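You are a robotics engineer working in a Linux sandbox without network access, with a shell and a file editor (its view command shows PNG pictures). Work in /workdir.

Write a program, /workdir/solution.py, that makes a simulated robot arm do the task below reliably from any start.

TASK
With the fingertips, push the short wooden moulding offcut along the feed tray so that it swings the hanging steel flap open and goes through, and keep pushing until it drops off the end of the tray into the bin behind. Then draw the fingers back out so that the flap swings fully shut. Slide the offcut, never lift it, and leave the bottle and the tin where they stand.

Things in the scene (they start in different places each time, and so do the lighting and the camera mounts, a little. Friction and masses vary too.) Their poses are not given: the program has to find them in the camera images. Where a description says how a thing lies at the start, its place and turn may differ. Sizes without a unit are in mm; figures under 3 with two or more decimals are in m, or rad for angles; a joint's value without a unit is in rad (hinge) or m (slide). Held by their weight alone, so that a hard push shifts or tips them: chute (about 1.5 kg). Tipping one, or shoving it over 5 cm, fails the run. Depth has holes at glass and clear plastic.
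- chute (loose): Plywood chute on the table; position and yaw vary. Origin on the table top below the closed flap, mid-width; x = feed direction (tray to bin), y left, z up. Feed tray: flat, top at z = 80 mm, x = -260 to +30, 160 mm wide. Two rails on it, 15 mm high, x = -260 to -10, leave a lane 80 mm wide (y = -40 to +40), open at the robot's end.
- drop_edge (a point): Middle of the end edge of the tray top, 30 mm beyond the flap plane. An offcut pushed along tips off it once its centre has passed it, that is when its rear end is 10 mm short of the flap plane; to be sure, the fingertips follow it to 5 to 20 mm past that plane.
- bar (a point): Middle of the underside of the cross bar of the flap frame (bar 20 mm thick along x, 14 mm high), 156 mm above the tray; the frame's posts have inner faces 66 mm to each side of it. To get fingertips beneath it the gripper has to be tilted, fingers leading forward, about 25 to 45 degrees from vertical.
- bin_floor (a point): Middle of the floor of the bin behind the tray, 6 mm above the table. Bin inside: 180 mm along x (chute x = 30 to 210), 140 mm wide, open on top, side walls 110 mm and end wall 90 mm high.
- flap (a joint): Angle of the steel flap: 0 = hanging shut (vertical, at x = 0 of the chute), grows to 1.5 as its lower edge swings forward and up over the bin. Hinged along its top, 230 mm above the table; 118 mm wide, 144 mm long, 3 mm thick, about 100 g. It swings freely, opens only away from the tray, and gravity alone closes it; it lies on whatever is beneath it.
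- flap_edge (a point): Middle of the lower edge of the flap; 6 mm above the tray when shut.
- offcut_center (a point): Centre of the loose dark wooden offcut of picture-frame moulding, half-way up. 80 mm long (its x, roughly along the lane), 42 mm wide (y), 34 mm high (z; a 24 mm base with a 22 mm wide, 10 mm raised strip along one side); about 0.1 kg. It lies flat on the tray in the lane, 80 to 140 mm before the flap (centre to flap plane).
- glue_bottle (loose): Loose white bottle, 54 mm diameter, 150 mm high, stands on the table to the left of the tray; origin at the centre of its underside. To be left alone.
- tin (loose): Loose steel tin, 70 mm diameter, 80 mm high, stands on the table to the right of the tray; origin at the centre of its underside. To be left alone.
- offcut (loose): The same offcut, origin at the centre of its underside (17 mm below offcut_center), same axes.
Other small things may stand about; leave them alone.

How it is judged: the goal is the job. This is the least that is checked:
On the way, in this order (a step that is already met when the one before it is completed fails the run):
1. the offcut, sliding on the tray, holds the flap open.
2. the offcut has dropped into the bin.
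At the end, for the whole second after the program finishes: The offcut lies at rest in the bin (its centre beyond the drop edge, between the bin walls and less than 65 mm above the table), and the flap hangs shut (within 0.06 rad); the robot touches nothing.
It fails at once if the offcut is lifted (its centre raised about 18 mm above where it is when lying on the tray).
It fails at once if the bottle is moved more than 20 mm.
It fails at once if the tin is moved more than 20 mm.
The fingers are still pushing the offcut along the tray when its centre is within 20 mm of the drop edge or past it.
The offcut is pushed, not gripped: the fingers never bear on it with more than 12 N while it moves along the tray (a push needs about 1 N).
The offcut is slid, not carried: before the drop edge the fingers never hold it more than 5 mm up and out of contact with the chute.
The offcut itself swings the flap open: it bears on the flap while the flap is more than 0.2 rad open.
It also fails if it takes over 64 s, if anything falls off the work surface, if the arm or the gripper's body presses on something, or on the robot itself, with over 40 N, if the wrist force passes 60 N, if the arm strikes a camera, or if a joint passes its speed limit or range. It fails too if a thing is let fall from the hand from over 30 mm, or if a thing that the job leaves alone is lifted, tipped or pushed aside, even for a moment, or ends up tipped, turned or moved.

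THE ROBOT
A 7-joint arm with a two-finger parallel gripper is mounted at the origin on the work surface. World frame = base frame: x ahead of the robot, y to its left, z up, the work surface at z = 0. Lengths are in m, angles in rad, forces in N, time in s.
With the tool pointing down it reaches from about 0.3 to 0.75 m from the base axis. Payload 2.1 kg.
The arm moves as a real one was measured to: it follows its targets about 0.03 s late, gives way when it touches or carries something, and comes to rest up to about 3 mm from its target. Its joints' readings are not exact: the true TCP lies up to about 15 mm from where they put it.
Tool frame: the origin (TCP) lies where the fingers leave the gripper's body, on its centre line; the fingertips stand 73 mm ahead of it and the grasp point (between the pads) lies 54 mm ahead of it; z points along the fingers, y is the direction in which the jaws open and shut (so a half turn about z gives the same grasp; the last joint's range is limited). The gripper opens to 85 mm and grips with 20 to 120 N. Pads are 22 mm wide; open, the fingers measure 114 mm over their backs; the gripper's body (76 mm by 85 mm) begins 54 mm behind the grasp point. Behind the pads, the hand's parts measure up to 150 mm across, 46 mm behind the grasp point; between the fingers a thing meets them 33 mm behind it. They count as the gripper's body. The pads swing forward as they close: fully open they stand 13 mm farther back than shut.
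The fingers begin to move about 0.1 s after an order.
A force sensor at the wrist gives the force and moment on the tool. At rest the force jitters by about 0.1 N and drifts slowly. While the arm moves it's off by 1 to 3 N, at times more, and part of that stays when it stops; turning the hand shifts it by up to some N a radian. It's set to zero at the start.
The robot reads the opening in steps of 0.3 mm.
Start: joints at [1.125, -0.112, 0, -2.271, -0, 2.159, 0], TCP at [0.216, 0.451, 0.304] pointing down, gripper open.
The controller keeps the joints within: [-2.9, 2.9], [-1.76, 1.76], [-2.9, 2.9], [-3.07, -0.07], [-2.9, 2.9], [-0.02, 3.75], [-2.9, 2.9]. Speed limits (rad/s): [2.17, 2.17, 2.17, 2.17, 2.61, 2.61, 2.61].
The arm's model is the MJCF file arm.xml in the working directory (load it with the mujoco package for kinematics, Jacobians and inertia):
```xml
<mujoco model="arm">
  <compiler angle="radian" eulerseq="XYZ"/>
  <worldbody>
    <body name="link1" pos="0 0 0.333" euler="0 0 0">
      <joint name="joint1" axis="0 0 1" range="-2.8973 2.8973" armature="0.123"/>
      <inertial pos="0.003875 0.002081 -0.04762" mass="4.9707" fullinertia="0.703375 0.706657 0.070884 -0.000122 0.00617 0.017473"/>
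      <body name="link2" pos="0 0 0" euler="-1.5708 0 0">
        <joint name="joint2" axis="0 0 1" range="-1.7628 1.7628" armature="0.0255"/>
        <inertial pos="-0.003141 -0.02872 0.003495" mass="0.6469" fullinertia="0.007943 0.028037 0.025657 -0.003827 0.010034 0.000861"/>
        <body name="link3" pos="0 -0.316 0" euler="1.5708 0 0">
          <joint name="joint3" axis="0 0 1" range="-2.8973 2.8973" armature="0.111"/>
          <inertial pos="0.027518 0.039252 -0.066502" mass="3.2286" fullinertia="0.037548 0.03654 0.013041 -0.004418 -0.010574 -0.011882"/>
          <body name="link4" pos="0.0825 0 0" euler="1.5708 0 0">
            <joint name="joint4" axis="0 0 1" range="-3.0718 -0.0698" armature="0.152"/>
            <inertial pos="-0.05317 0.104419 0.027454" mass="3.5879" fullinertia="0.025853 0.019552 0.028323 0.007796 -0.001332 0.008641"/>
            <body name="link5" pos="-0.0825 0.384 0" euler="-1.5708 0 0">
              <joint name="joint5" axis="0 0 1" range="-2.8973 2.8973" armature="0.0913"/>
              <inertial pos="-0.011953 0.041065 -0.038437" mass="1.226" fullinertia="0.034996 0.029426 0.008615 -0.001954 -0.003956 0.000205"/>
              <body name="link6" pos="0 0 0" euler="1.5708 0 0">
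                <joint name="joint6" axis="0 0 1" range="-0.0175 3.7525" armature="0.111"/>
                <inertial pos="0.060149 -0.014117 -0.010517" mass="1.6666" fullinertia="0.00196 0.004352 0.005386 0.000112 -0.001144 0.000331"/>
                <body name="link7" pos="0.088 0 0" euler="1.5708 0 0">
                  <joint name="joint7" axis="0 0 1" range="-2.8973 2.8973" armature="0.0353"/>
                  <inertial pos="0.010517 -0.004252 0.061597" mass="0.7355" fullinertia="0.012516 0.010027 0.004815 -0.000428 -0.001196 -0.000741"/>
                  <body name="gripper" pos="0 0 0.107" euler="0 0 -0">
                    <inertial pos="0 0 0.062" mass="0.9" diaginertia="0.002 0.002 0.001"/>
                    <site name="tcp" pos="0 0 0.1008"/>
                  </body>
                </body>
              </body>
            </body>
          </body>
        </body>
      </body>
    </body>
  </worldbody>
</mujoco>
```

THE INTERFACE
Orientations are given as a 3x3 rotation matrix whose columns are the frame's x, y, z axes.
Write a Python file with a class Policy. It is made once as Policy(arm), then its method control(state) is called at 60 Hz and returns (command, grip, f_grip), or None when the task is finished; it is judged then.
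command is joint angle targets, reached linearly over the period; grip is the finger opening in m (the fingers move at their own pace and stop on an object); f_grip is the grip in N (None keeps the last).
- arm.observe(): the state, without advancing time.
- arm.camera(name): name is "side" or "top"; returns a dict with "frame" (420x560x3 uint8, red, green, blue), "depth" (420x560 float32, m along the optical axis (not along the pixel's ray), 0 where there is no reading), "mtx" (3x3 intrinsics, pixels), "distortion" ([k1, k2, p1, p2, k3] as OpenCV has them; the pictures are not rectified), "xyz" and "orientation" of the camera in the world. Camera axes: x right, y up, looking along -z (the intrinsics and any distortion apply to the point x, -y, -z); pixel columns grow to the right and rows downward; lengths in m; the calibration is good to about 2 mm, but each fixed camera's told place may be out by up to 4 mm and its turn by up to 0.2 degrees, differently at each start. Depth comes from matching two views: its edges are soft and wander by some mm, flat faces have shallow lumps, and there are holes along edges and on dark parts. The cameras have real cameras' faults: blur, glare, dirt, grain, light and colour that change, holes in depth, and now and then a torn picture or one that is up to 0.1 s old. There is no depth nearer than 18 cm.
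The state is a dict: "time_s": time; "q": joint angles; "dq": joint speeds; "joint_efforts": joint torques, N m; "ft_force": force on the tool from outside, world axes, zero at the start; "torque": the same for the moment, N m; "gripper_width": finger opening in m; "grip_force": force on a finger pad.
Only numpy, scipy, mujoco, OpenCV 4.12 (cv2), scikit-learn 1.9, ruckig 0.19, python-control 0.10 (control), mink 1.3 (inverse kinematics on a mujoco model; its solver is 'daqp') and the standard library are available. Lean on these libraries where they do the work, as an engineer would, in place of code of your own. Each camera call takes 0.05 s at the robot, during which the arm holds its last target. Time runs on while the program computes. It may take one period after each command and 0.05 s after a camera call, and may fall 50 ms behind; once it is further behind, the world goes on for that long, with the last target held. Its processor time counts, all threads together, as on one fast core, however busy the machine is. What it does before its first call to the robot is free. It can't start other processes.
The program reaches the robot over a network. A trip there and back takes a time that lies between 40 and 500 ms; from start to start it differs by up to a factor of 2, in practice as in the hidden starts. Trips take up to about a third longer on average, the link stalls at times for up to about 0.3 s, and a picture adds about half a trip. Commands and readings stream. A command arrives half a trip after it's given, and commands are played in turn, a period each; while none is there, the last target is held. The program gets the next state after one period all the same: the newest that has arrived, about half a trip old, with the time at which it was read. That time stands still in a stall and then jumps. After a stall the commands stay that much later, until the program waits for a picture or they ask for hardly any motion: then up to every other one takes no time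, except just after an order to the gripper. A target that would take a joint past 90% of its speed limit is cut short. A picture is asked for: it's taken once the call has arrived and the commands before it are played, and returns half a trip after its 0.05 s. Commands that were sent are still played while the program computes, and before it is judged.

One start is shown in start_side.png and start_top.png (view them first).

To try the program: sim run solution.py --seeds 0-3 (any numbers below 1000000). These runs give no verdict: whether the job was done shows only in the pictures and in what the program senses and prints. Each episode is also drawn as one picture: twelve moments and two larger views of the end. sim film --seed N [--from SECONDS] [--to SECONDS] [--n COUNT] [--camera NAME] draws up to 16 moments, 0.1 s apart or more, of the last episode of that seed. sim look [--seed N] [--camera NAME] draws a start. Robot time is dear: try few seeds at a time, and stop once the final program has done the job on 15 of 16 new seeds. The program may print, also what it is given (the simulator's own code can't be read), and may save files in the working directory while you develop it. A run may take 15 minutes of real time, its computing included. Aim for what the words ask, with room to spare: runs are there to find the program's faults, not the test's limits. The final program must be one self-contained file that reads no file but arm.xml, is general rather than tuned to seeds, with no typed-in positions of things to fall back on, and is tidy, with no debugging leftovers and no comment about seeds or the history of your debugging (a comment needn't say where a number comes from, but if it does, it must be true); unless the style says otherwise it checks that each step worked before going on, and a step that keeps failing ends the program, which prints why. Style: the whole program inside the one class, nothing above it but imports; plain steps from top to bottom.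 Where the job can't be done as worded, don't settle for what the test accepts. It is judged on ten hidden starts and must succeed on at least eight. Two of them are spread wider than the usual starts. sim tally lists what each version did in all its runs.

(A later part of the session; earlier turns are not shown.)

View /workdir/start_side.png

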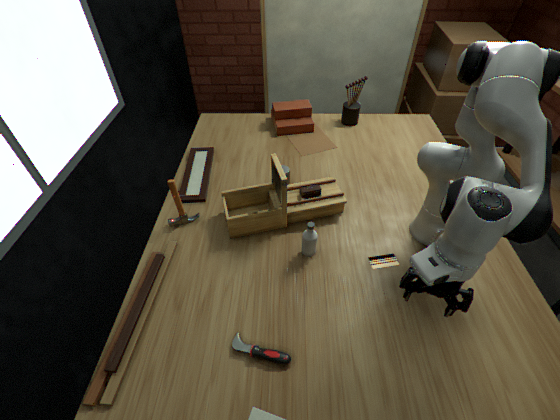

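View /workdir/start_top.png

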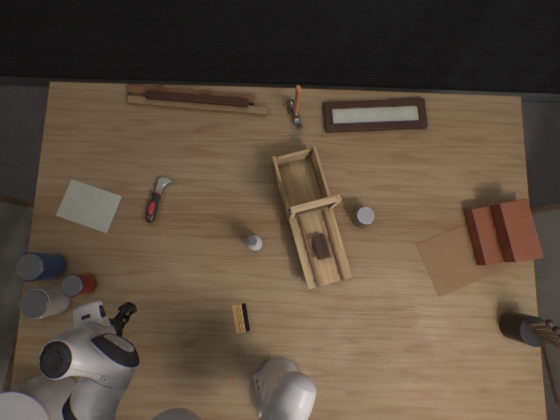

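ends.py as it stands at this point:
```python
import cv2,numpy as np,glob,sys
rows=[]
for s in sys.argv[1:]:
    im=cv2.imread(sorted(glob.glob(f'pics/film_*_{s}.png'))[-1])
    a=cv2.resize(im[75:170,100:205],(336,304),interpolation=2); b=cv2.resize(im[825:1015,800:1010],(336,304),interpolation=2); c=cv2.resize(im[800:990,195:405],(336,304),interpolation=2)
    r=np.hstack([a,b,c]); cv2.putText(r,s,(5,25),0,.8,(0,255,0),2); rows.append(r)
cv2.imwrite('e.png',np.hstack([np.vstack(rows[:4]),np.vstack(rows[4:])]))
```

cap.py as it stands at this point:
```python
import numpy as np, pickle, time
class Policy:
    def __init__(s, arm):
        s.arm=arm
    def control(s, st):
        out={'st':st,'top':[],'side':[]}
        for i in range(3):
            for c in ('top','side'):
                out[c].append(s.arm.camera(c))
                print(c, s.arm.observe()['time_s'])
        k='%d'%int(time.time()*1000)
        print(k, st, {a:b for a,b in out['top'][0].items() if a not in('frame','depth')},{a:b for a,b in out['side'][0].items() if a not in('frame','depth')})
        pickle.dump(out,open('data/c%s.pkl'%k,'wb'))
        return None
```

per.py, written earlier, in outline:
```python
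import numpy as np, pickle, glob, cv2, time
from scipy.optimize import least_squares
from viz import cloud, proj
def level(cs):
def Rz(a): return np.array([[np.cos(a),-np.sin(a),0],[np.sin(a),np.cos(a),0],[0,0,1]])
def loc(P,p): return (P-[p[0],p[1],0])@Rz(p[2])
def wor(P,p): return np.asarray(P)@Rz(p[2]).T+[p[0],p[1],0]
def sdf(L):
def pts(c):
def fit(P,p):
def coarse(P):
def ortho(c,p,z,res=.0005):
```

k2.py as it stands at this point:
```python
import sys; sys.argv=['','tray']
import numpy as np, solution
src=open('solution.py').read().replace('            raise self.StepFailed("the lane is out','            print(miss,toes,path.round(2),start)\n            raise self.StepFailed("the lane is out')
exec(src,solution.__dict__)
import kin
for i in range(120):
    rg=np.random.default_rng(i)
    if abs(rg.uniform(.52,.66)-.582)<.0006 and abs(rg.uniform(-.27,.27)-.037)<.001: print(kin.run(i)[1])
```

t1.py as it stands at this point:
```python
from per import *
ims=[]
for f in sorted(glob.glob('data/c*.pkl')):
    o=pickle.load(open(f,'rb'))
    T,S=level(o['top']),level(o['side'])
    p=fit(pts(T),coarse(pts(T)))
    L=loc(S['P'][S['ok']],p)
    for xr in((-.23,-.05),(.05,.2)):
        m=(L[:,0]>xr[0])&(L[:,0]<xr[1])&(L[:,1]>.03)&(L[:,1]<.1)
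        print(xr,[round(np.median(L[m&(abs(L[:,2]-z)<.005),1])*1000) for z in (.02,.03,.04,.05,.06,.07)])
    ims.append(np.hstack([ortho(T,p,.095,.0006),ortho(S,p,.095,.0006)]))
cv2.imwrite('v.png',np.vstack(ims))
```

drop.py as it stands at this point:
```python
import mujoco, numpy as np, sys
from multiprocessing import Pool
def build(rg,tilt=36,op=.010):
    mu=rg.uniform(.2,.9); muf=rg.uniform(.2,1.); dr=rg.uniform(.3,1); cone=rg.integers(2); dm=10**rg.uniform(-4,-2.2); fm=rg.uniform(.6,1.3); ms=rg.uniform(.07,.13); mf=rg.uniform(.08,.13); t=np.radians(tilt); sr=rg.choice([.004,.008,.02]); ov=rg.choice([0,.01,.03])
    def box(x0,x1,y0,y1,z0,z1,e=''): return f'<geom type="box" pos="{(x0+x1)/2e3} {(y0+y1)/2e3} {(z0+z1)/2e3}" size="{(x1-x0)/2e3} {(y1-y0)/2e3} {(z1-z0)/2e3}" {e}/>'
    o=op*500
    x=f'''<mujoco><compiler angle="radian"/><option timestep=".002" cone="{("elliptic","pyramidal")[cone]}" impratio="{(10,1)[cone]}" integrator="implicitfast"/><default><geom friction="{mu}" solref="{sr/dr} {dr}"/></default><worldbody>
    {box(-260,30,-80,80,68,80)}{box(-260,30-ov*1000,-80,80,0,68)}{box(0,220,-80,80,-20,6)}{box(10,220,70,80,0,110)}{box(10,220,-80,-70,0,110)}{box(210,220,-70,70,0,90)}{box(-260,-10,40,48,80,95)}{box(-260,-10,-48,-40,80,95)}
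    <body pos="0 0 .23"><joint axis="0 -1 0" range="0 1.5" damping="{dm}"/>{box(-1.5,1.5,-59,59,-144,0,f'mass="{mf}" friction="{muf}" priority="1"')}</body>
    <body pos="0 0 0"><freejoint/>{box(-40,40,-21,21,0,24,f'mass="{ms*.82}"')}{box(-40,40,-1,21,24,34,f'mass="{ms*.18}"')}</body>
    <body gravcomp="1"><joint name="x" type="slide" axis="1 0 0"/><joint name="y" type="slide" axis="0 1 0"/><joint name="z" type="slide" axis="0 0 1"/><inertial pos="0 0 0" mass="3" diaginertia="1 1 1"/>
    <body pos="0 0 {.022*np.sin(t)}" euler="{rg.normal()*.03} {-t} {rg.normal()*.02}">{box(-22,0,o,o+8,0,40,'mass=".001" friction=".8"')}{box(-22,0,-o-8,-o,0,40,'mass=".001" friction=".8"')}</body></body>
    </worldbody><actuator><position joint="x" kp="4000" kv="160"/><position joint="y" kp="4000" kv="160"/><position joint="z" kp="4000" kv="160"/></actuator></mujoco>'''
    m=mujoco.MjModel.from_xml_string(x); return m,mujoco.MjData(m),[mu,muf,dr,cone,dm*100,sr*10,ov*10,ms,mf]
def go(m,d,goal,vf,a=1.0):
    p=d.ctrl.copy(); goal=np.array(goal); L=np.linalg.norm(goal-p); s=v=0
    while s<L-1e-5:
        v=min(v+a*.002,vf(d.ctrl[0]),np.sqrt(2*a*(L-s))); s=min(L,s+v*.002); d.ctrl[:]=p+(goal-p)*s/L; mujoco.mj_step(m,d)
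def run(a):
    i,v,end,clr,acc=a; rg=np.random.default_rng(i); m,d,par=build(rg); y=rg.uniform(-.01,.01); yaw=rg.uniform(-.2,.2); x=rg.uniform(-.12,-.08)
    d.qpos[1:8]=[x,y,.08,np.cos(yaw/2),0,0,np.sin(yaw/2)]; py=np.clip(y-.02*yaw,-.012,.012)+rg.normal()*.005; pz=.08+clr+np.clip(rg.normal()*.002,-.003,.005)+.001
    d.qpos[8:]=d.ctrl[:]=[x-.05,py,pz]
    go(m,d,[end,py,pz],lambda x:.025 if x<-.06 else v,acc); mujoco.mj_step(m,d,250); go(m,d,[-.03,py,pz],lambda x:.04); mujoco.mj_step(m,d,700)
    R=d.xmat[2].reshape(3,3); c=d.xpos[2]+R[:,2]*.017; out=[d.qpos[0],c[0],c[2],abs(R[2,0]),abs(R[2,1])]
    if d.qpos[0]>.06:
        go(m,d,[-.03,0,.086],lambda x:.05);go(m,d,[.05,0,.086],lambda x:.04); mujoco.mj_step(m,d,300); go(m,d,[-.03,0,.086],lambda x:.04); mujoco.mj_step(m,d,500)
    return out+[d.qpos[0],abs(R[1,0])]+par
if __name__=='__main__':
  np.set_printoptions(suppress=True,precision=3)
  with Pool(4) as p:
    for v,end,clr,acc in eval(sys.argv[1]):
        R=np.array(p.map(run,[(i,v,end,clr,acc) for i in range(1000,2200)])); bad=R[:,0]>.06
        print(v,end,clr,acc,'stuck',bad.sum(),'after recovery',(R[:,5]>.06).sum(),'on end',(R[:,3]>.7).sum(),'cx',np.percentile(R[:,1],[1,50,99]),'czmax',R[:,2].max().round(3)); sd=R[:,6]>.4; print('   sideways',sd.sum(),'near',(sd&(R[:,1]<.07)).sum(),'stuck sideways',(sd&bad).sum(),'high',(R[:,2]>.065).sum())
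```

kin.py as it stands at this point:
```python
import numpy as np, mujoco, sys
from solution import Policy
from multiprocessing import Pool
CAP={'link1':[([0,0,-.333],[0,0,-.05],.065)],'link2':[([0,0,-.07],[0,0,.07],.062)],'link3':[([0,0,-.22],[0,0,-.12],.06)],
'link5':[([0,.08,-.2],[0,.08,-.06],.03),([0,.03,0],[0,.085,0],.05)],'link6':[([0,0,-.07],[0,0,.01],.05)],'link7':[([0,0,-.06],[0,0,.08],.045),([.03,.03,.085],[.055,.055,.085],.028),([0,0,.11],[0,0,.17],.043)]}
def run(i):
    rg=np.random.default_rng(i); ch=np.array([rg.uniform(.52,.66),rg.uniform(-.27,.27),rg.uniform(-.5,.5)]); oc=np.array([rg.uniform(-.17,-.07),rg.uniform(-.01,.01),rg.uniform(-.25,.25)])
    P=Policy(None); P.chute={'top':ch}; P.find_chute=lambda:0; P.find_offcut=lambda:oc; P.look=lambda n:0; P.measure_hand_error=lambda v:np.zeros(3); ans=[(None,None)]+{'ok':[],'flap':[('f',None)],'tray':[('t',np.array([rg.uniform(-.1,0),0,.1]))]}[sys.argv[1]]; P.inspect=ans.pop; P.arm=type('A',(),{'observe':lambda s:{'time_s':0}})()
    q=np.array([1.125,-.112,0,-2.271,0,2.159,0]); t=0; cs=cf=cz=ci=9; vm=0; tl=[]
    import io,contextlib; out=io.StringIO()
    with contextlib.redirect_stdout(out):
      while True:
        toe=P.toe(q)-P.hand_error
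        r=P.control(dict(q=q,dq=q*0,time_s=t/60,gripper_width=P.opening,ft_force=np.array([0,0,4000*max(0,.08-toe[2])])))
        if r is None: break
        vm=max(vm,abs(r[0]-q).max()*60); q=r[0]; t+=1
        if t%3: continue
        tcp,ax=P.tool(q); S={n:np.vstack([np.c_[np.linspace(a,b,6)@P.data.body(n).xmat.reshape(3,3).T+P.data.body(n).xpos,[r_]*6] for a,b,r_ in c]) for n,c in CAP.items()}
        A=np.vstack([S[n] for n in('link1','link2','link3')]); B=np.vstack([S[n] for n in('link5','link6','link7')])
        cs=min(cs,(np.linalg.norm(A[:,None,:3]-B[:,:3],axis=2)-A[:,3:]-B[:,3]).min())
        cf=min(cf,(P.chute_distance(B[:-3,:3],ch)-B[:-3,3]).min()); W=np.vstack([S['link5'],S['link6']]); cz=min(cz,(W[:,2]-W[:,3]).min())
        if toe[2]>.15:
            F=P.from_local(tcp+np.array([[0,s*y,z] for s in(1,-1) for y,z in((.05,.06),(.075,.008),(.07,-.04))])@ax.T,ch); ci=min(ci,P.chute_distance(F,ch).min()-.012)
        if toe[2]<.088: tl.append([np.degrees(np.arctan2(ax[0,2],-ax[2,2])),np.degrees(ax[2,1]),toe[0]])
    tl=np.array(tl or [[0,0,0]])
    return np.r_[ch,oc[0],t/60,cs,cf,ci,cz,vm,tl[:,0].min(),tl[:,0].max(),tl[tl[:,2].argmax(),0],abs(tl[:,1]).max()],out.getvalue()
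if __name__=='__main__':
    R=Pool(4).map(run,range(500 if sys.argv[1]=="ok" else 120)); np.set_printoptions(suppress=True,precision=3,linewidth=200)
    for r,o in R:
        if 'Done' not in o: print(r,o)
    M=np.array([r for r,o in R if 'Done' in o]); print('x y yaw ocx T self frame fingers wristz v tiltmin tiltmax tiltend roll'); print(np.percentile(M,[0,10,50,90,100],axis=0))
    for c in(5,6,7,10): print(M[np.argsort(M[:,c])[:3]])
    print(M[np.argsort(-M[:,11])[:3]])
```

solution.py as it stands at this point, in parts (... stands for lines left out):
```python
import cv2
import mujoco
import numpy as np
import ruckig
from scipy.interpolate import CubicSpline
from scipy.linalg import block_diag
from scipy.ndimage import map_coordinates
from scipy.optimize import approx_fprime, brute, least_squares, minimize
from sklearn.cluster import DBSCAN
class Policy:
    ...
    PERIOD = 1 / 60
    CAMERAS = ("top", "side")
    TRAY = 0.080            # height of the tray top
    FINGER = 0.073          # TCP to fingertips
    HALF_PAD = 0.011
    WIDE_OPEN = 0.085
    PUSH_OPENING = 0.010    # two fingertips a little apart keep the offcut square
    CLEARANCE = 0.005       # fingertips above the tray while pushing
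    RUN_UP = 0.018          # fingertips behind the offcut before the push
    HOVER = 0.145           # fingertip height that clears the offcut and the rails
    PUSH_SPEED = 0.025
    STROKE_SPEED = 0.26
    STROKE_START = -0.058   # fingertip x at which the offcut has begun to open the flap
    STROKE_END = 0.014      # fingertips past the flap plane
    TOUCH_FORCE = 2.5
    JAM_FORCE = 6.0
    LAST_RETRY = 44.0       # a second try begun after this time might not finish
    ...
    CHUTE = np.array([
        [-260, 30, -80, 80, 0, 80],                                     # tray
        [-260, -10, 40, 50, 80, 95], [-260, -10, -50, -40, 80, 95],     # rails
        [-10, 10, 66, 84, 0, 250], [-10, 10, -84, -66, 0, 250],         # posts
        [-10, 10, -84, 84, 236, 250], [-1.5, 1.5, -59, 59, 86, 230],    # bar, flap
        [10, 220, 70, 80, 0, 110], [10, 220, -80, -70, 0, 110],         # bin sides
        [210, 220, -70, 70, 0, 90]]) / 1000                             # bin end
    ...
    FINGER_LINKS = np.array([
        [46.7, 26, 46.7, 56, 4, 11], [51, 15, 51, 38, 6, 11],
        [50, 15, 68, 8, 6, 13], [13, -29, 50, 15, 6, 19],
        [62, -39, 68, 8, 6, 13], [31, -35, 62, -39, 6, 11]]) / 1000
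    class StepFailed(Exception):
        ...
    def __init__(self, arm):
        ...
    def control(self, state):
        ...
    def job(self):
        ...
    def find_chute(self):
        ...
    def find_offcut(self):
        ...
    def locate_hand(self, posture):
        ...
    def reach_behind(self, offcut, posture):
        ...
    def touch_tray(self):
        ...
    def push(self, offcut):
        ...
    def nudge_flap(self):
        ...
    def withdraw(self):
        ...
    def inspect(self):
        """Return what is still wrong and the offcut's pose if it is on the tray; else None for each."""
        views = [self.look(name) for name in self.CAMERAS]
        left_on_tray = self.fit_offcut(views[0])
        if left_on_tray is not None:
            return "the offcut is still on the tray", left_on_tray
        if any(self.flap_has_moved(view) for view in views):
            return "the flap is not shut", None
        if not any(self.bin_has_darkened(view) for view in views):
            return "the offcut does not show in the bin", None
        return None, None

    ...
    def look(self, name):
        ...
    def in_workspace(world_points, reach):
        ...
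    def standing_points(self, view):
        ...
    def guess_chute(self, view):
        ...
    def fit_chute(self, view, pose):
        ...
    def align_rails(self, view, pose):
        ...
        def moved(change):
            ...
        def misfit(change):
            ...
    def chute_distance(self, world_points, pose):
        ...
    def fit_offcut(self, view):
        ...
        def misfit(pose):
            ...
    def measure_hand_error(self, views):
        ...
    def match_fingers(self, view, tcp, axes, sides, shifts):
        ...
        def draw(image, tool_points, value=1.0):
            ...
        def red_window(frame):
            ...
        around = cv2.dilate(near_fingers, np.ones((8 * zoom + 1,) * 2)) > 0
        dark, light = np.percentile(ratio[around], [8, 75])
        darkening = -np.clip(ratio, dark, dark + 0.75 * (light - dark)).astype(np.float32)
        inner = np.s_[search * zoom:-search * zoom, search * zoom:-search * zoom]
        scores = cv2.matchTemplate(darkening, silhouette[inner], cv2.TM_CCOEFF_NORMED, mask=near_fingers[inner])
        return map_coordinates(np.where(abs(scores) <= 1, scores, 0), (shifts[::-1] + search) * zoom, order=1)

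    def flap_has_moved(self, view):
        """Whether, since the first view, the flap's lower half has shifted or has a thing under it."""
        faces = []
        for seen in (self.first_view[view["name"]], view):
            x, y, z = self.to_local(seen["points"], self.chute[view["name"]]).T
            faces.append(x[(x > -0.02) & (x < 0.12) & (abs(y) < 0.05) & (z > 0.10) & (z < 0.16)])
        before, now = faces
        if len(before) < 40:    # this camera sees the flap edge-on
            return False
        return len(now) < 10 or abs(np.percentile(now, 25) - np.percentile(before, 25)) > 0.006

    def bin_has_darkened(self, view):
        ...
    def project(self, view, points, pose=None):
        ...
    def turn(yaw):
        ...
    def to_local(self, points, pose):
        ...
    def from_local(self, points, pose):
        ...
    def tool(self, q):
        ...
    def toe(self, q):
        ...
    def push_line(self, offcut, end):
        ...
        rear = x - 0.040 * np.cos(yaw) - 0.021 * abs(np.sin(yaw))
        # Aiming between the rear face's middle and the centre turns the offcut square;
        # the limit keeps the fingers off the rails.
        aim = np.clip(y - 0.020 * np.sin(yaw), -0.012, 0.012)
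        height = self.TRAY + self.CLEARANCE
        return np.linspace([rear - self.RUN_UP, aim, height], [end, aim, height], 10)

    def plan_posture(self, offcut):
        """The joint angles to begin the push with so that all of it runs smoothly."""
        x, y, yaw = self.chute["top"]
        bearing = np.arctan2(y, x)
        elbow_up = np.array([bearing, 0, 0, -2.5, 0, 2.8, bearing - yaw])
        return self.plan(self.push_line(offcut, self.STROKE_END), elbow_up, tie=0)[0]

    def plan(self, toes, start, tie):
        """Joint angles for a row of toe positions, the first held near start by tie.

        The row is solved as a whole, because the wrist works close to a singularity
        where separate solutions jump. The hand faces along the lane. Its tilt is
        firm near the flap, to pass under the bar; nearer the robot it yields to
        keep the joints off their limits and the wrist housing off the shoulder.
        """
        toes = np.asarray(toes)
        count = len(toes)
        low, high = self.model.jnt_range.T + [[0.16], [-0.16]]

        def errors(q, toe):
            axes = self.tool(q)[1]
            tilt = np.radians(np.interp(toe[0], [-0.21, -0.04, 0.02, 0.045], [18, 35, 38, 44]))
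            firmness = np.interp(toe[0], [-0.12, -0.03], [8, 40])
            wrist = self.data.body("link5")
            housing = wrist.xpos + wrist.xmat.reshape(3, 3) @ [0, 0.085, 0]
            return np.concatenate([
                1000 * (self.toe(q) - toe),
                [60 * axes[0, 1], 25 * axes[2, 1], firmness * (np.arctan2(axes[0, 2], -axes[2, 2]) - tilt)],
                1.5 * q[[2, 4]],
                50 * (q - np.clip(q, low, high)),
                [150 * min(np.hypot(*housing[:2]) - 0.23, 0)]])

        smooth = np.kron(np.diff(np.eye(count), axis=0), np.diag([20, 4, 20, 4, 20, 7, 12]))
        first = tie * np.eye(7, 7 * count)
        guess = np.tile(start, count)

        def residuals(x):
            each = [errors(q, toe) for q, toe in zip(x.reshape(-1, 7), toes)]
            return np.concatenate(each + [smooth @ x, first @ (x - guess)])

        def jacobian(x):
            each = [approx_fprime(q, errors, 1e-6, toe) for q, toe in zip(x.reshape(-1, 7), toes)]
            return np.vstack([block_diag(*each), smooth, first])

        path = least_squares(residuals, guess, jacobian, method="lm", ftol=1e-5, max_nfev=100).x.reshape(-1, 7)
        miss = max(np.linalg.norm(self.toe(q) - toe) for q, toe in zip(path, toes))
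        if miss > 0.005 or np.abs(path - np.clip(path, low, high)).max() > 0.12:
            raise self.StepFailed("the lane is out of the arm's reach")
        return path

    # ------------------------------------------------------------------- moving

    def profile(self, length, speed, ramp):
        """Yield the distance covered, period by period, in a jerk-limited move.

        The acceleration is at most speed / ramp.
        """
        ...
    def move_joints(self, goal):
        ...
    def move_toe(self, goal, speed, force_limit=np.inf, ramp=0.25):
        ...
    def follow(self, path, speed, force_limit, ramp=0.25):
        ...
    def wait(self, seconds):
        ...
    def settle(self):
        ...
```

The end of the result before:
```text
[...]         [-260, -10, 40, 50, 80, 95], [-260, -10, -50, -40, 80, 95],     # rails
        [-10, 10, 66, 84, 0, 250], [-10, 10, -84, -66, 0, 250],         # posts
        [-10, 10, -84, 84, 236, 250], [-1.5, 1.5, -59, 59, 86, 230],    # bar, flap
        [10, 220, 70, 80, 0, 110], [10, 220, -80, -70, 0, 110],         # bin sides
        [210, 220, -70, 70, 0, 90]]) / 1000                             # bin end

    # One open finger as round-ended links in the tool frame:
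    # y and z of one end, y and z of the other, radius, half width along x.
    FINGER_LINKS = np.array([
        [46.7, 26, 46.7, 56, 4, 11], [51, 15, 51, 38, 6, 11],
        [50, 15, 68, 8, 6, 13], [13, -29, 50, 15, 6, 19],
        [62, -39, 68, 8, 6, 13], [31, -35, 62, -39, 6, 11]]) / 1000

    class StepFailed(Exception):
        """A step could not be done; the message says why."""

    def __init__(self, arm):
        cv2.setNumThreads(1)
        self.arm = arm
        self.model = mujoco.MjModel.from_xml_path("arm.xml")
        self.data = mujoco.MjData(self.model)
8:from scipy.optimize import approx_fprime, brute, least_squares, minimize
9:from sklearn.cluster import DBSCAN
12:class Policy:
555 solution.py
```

```bash
cd /workdir; cp solution.py v11.py; python ends.py 208 210 211 212 213 214 215 215; a=$(sim film --seed 211 --from 26 --to 44 --n 16 | cut -d' ' -f2); python - $a <<'E'
import cv2,numpy as np,sys
im=cv2.imread(sys.argv[1]); t=[cv2.resize(im[r*225+80:r*225+150,c*300+110:c*300+190],None,fx=5,fy=5,interpolation=2) for r in range(4) for c in range(4)]
cv2.imwrite('z.png',np.vstack([np.hstack(t[i:i+4]) for i in range(0,16,4)]))
E
mv data/c*.pkl data/old/; sim run cap.py --seeds 209 | head -1
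python - <<'E'
import pickle,glob,numpy as np,solution
src=open('solution.py').read().replace('            raise self.StepFailed("the lane is out','            print(miss,toes,path.round(2),start)\n            raise self.StepFailed("the lane is out')
exec(src,solution.__dict__)
o=pickle.load(open(glob.glob('data/c*.pkl')[0],'rb'))
class Arm:
    i=0
    def camera(s,n): s.i+=1; return o[n][s.i%3]
P=solution.Policy(Arm()); P.control(o['st']); print(P.chute,P.find_offcut())
from per import ortho; import cv2
cv2.imwrite('s.png',np.vstack([np.hstack([o[n][0]['frame'][...,::-1] for n in P.CAMERAS]),ortho(P.first_view['top'],P.chute['top'],.088)[:,:1120].clip(0,255).astype(np.uint8)]))
E
```

View /workdir/e.png

View /workdir/z.png

View /workdir/s.png

```text
seed 209: ran (3.38 s)
0.0015005523514595746 [[-0.14 -0.1   0.38]
 [-0.12 -0.1   0.22]] [[ 0.3  -0.93  0.58 -2.93  2.07  3.71 -1.06]
 [ 0.21 -0.48  0.52 -2.9   2.04  3.61 -1.09]] [ 1.02669778  0.06342643 -0.08685453 -2.77048051  1.73778518  3.59960759
 -0.51756237]
Stopped: the lane is out of the arm's reach.
{'top': array([ 0.52547408,  0.08122338, -0.34016982]), 'side': array([ 0.52032068,  0.08806498, -0.33832077])} [-0.11258563  0.0064318   0.02453145]
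```

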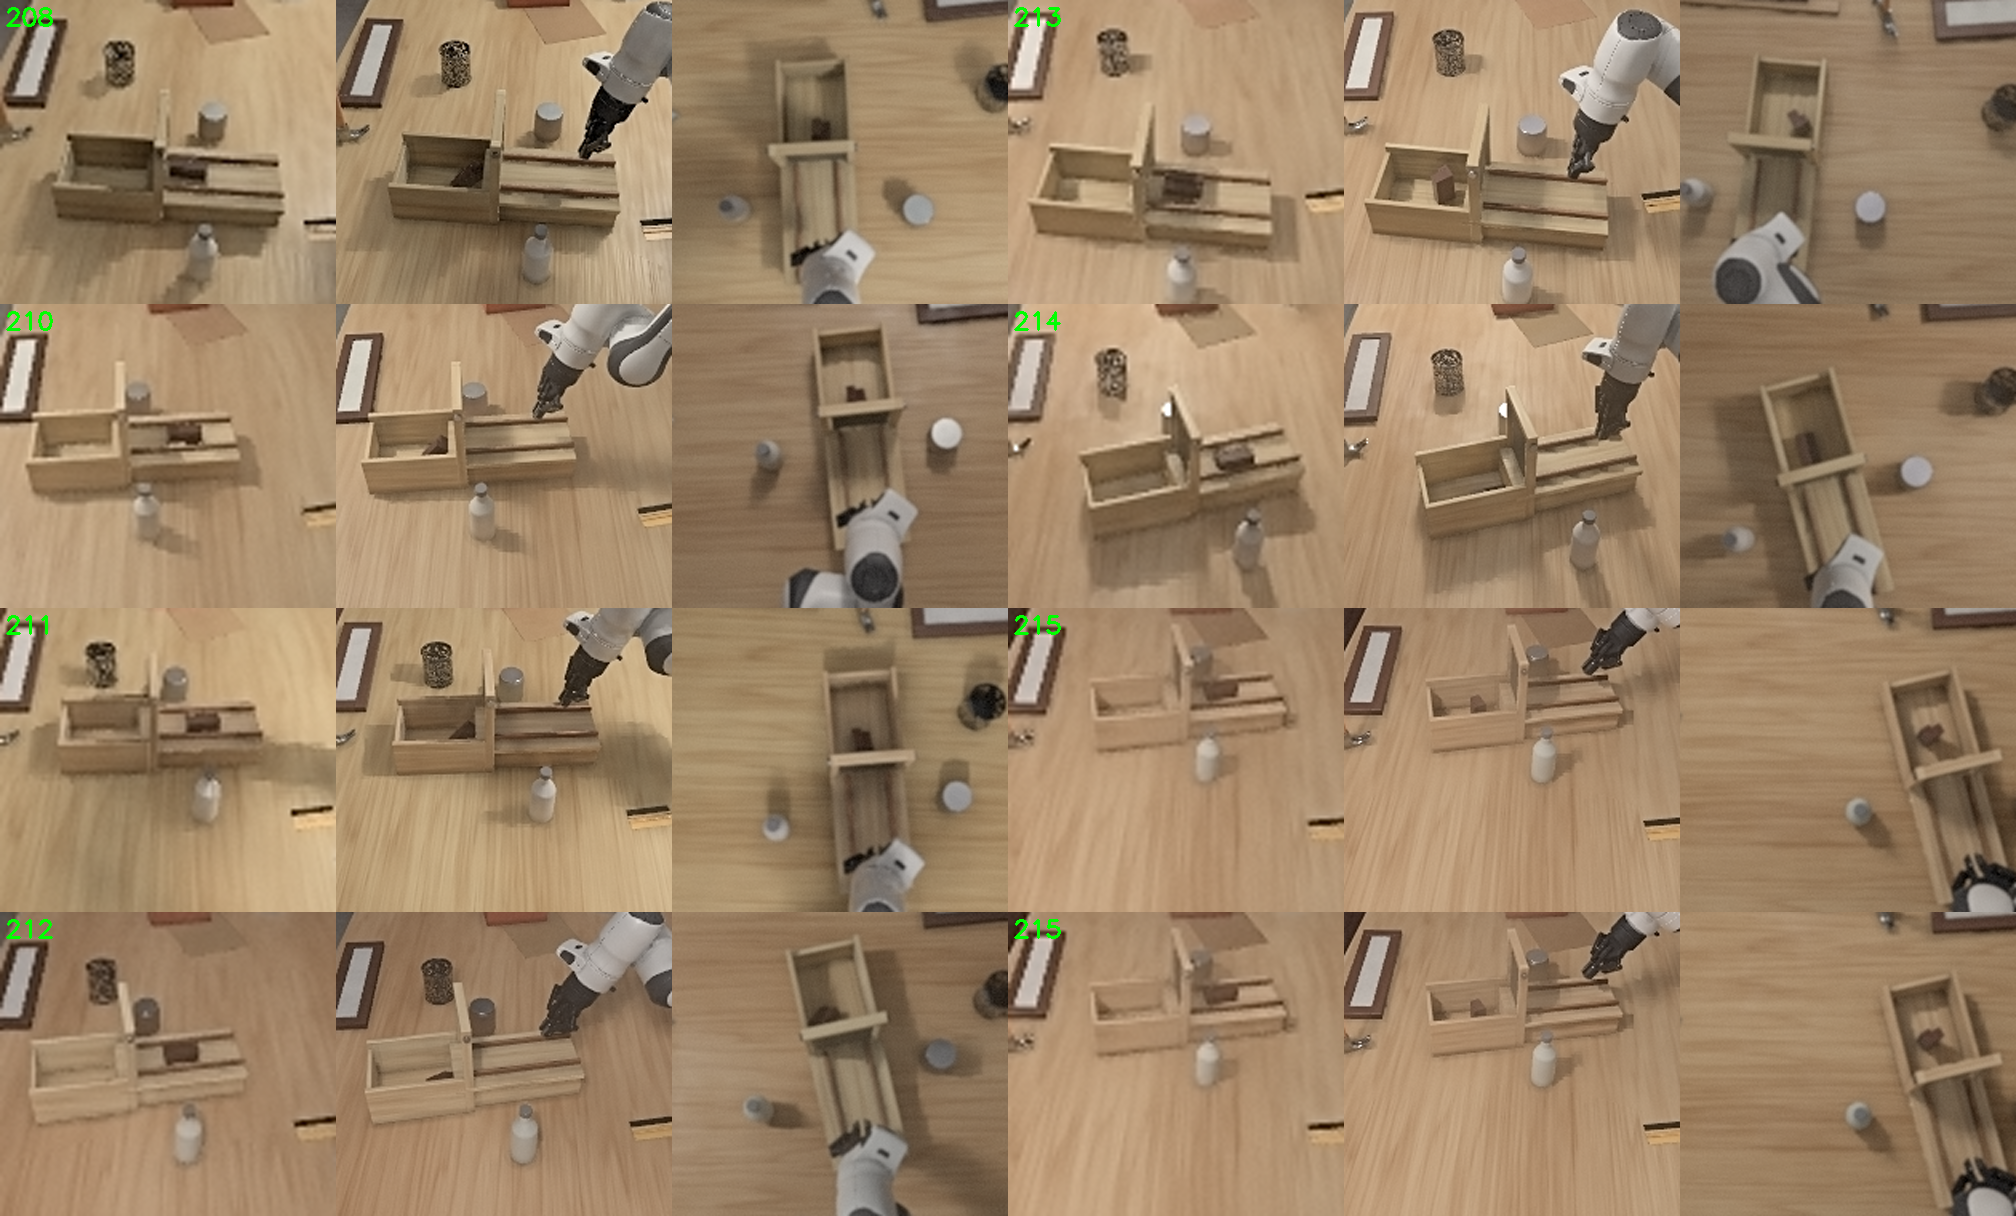

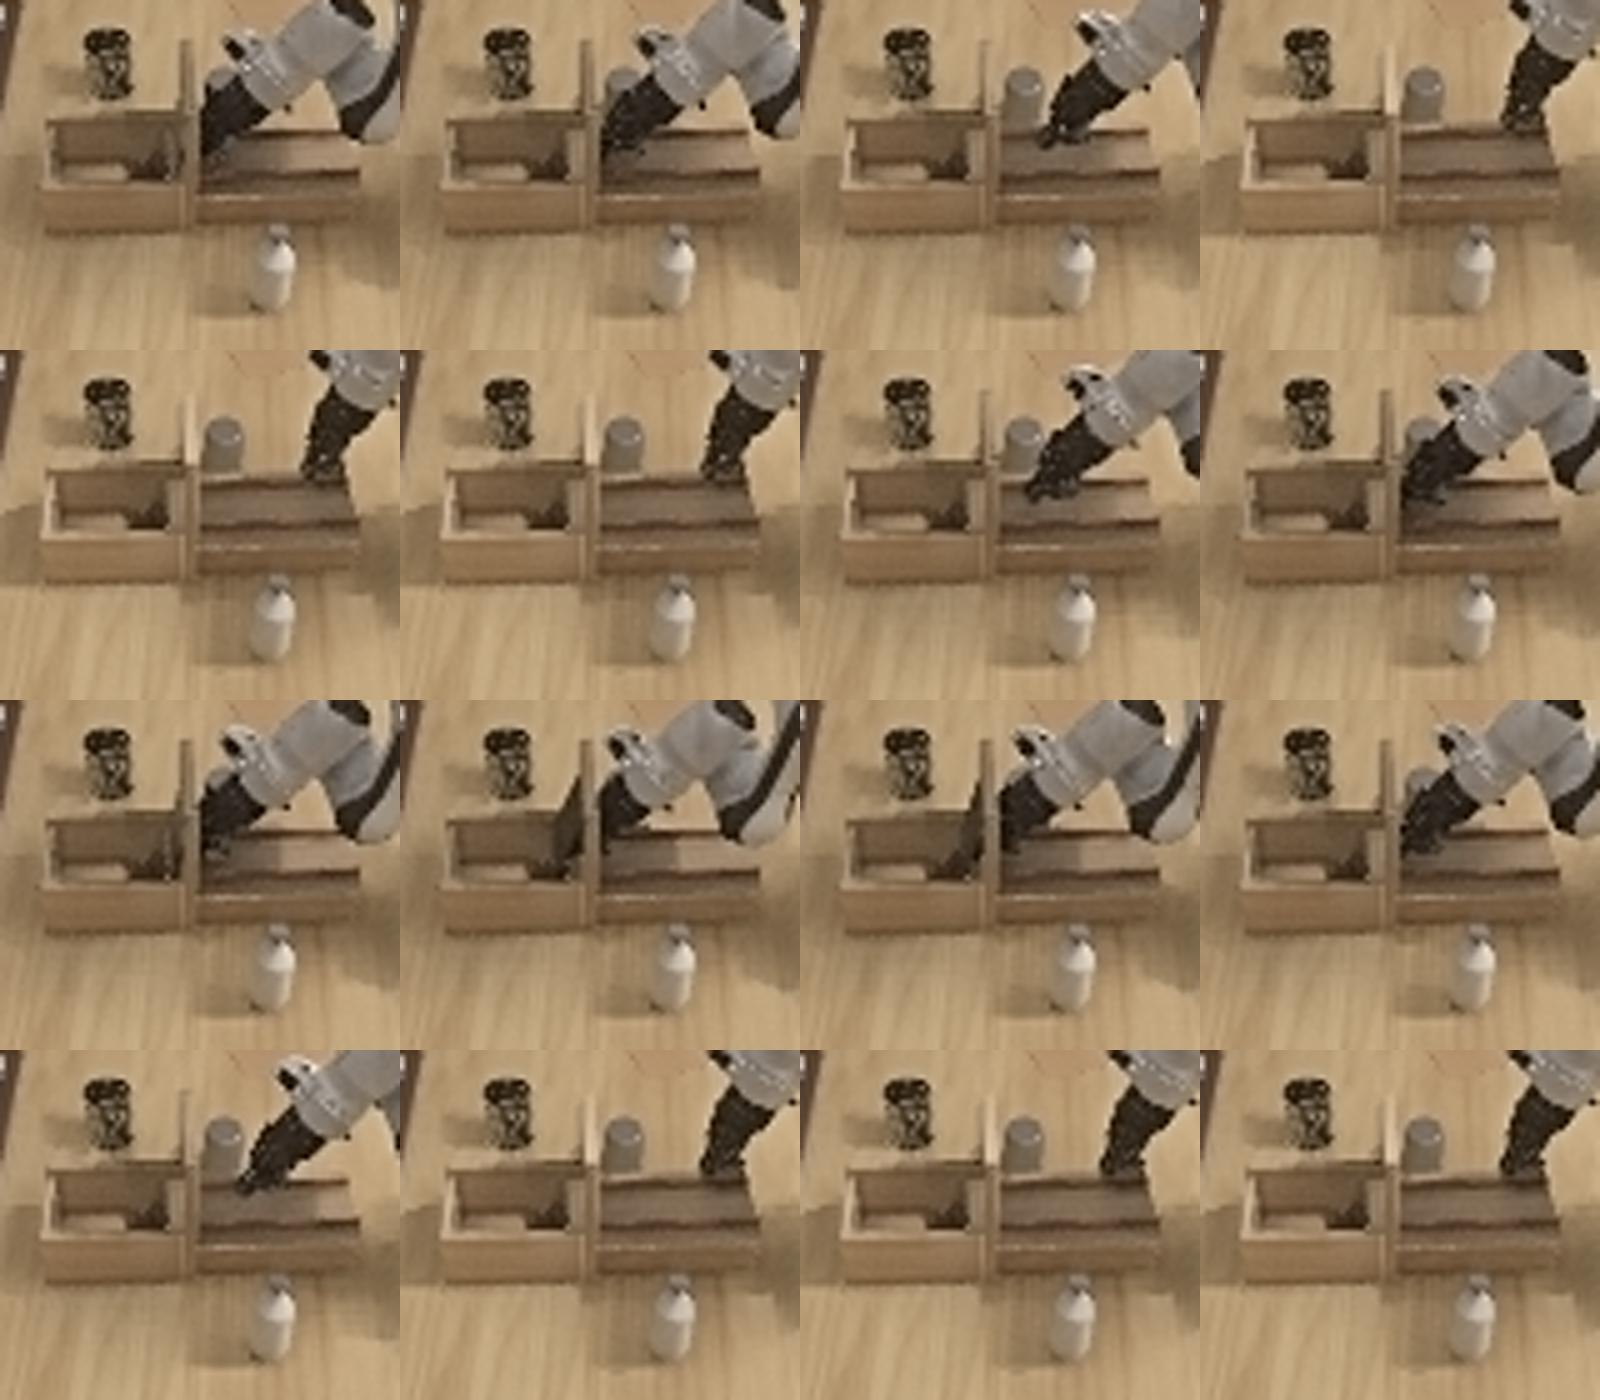

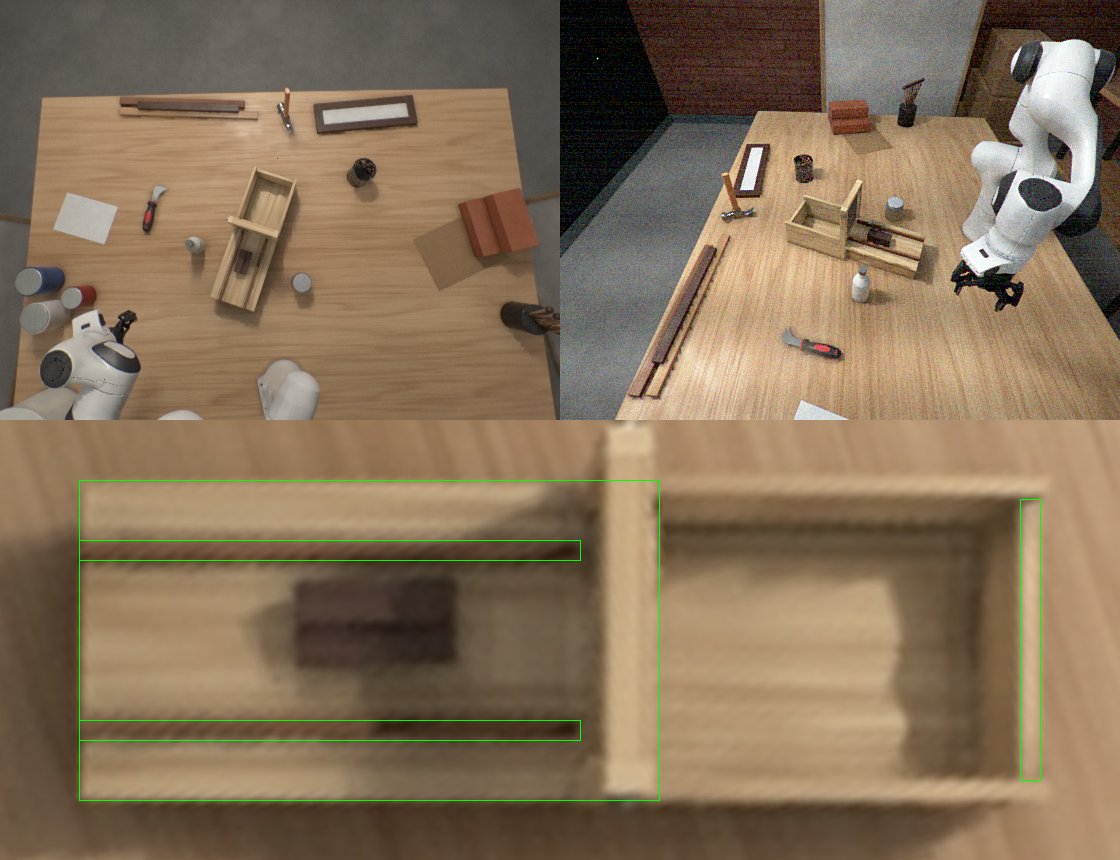

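```bash
cd /workdir; python - <<'E'
s=open('drop.py').read()
s=s.replace("def go(","""FALL=[0,0]
def step(m,d,n=1):
    for _ in range(n):
        mujoco.mj_step(m,d)
        if d.xipos[2,0]>.02:
            z=d.xipos[2,2]
            if (m.geom_bodyid[d.contact.geom]==2).any(): FALL[0]=z
            else: FALL[1]=max(FALL[1],FALL[0]-z)
def go(""").replace("d.ctrl[:]=p+(goal-p)*s/L; mujoco.mj_step(m,d)","d.ctrl[:]=p+(goal-p)*s/L; step(m,d)").replace("mujoco.mj_step(m,d,250)","step(m,d,250)").replace("rg=np.random.default_rng(i);","FALL[:]=0,0; rg=np.random.default_rng(i);").replace("abs(R[1,0])]+par","abs(R[1,0]),FALL[1]]").replace("'high',","'fall',np.percentile(R[:,7],[50,90,95,99])*1000,'high',")
open('drop.py','w').write(s)

s=open('solution.py').read()
def between(a,b,new):
    global s
    i=s.index(a); j=s.index(b,i); s=s[:i]+new+s[j:]
def rep(a,b):
    global s
    assert s.count(a)==1,a; s=s.replace(a,b)
between("    def plan_posture","        The row is solved",'''    def plan_posture(self, offcut):
        """The joint angles to begin the push with: the best of several elbow and wrist swings."""
        x, y, yaw = self.chute["top"]
        bearing = np.arctan2(y, x)
        line = self.push_line(offcut, self.STROKE_END)
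        starts = [[bearing - elbow, 0, elbow, -2.5, wrist, 2.7, bearing - yaw - wrist]
                  for elbow, wrist in ((0, 0), (0.8, 0.7), (-0.8, -0.7))]
        path, _ = min((self.optimise(line, start, tie=0) for start in starts), key=lambda found: found[1])
        return path[0]

    def plan(self, toes, start, tie):
        """A joint path through the toe positions, checked for reach."""
        path, _ = self.optimise(toes, start, tie)
        path = np.clip(path, *(self.model.jnt_range.T + [[0.04], [-0.04]]))
        if max(np.linalg.norm(self.toe(q) - toe) for q, toe in zip(path, toes)) > 0.005:
            raise self.StepFailed("the lane is out of the arm's reach")
        return path

    def optimise(self, toes, start, tie):
        """Joint angles for a row of toe positions, the first held near start by tie, and their cost.

''')
between('        path = least_squares(residuals',"    # ------------------------------------------------------------------- moving",'''        fit = least_squares(residuals, guess, jacobian, method="lm", ftol=1e-5, max_nfev=100)
        return fit.x.reshape(-1, 7), fit.cost

''')
rep("if any(self.flap_has_moved(view) for view in views):","if self.flap_has_moved(max(views, key=self.facing_flap)):")
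rep("    def flap_has_moved",'''    def facing_flap(self, view):
        """How squarely a camera sees the flap: 0 edge-on, 1 face-on."""
        camera = self.to_local(view["xyz"], self.chute[view["name"]])
        return abs(camera[0]) / np.linalg.norm(camera)

    def flap_has_moved''')
rep("if len(before) < 40:    # this camera sees the flap edge-on","if len(before) < 25:    # too few depth readings on the flap to tell")
open('solution.py','w').write(s)
E
sed -i 's/uniform(.52,.66)/uniform(.50,.67)/' kin.py; OMP_NUM_THREADS=1 python kin.py ok | head -n -9
python drop.py "[(.025,.011,.006,1),(.12,.018,.006,1),(.16,.018,.006,1.3),(.2,.018,.006,1.6),(.3,.019,.006,2.4)]"
```

```text
x y yaw ocx T self frame fingers wristz v tiltmin tiltmax tiltend roll
[[ 0.5   -0.27  -0.5   -0.17  24.533  0.045  0.027  0.045  0.186  0.9   -9.521 33.796 33.747  0.035]
 [ 0.52  -0.206 -0.402 -0.16  25.593  0.077  0.033  0.055  0.194  0.9    5.772 36.252 36.246  0.532]
 [ 0.595  0.018  0.015 -0.119 27.283  0.124  0.037  0.058  0.211  0.9   17.52  37.698 37.698  1.482]
 [ 0.656  0.21   0.401 -0.08  29.102  0.183  0.038  0.06   0.28   1.103 28.386 38.356 38.356  3.406]
 [ 0.67   0.269  0.499 -0.07  30.033  0.205  0.039  0.063  0.295  1.252 32.971 38.725 38.725  9.375]]
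[[ 0.503  0.045  0.38  -0.098 27.1    0.045  0.034  0.056  0.295  0.9   27.126 36.359 36.359  2.639]
 [ 0.534  0.06   0.477 -0.132 28.15   0.045  0.034  0.052  0.289  0.9   28.639 36.518 36.518  4.977]
 [ 0.558  0.037  0.385 -0.152 29.117  0.046  0.034  0.053  0.286  0.9   27.851 36.432 36.432  4.19 ]]
[[ 0.524  0.051 -0.289 -0.161 28.533  0.076  0.027  0.055  0.225  1.209 -0.138 34.464 34.464  9.375]
 [ 0.5   -0.006 -0.249 -0.111 27.233  0.056  0.028  0.056  0.229  0.96   0.398 33.796 33.747  2.681]
 [ 0.512  0.003 -0.22  -0.121 27.283  0.061  0.029  0.058  0.225  0.9    0.179 34.491 34.491  3.184]]
0.025 0.011 0.006 1 stuck 37 after recovery 19 on end 1134 cx [0.044 0.049 0.126] czmax 0.097
   sideways 33 near 8 stuck sideways 3 fall [19.673 25.997 27.011 29.08 ] high 2
0.12 0.018 0.006 1 stuck 16 after recovery 10 on end 1100 cx [0.044 0.052 0.12 ] czmax 0.096
   sideways 51 near 6 stuck sideways 3 fall [13.541 18.632 20.145 22.801] high 1
0.16 0.018 0.006 1.3 stuck 9 after recovery 3 on end 1075 cx [0.045 0.057 0.125] czmax 2.406
   sideways 61 near 7 stuck sideways 3 fall [11.507 17.292 18.602 21.516] high 1
0.2 0.018 0.006 1.6 stuck 5 after recovery 2 on end 1082 cx [0.046 0.066 0.131] czmax 0.096
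   sideways 41 near 4 stuck sideways 2 fall [11.686 16.442 18.262 21.583] high 1
0.3 0.019 0.006 2.4 stuck 2 after recovery 1 on end 855 cx [0.056 0.078 0.149] czmax 1.202
   sideways 42 near 3 stuck sideways 1 fall [19.904 30.262 33.291 35.644] high 1
```

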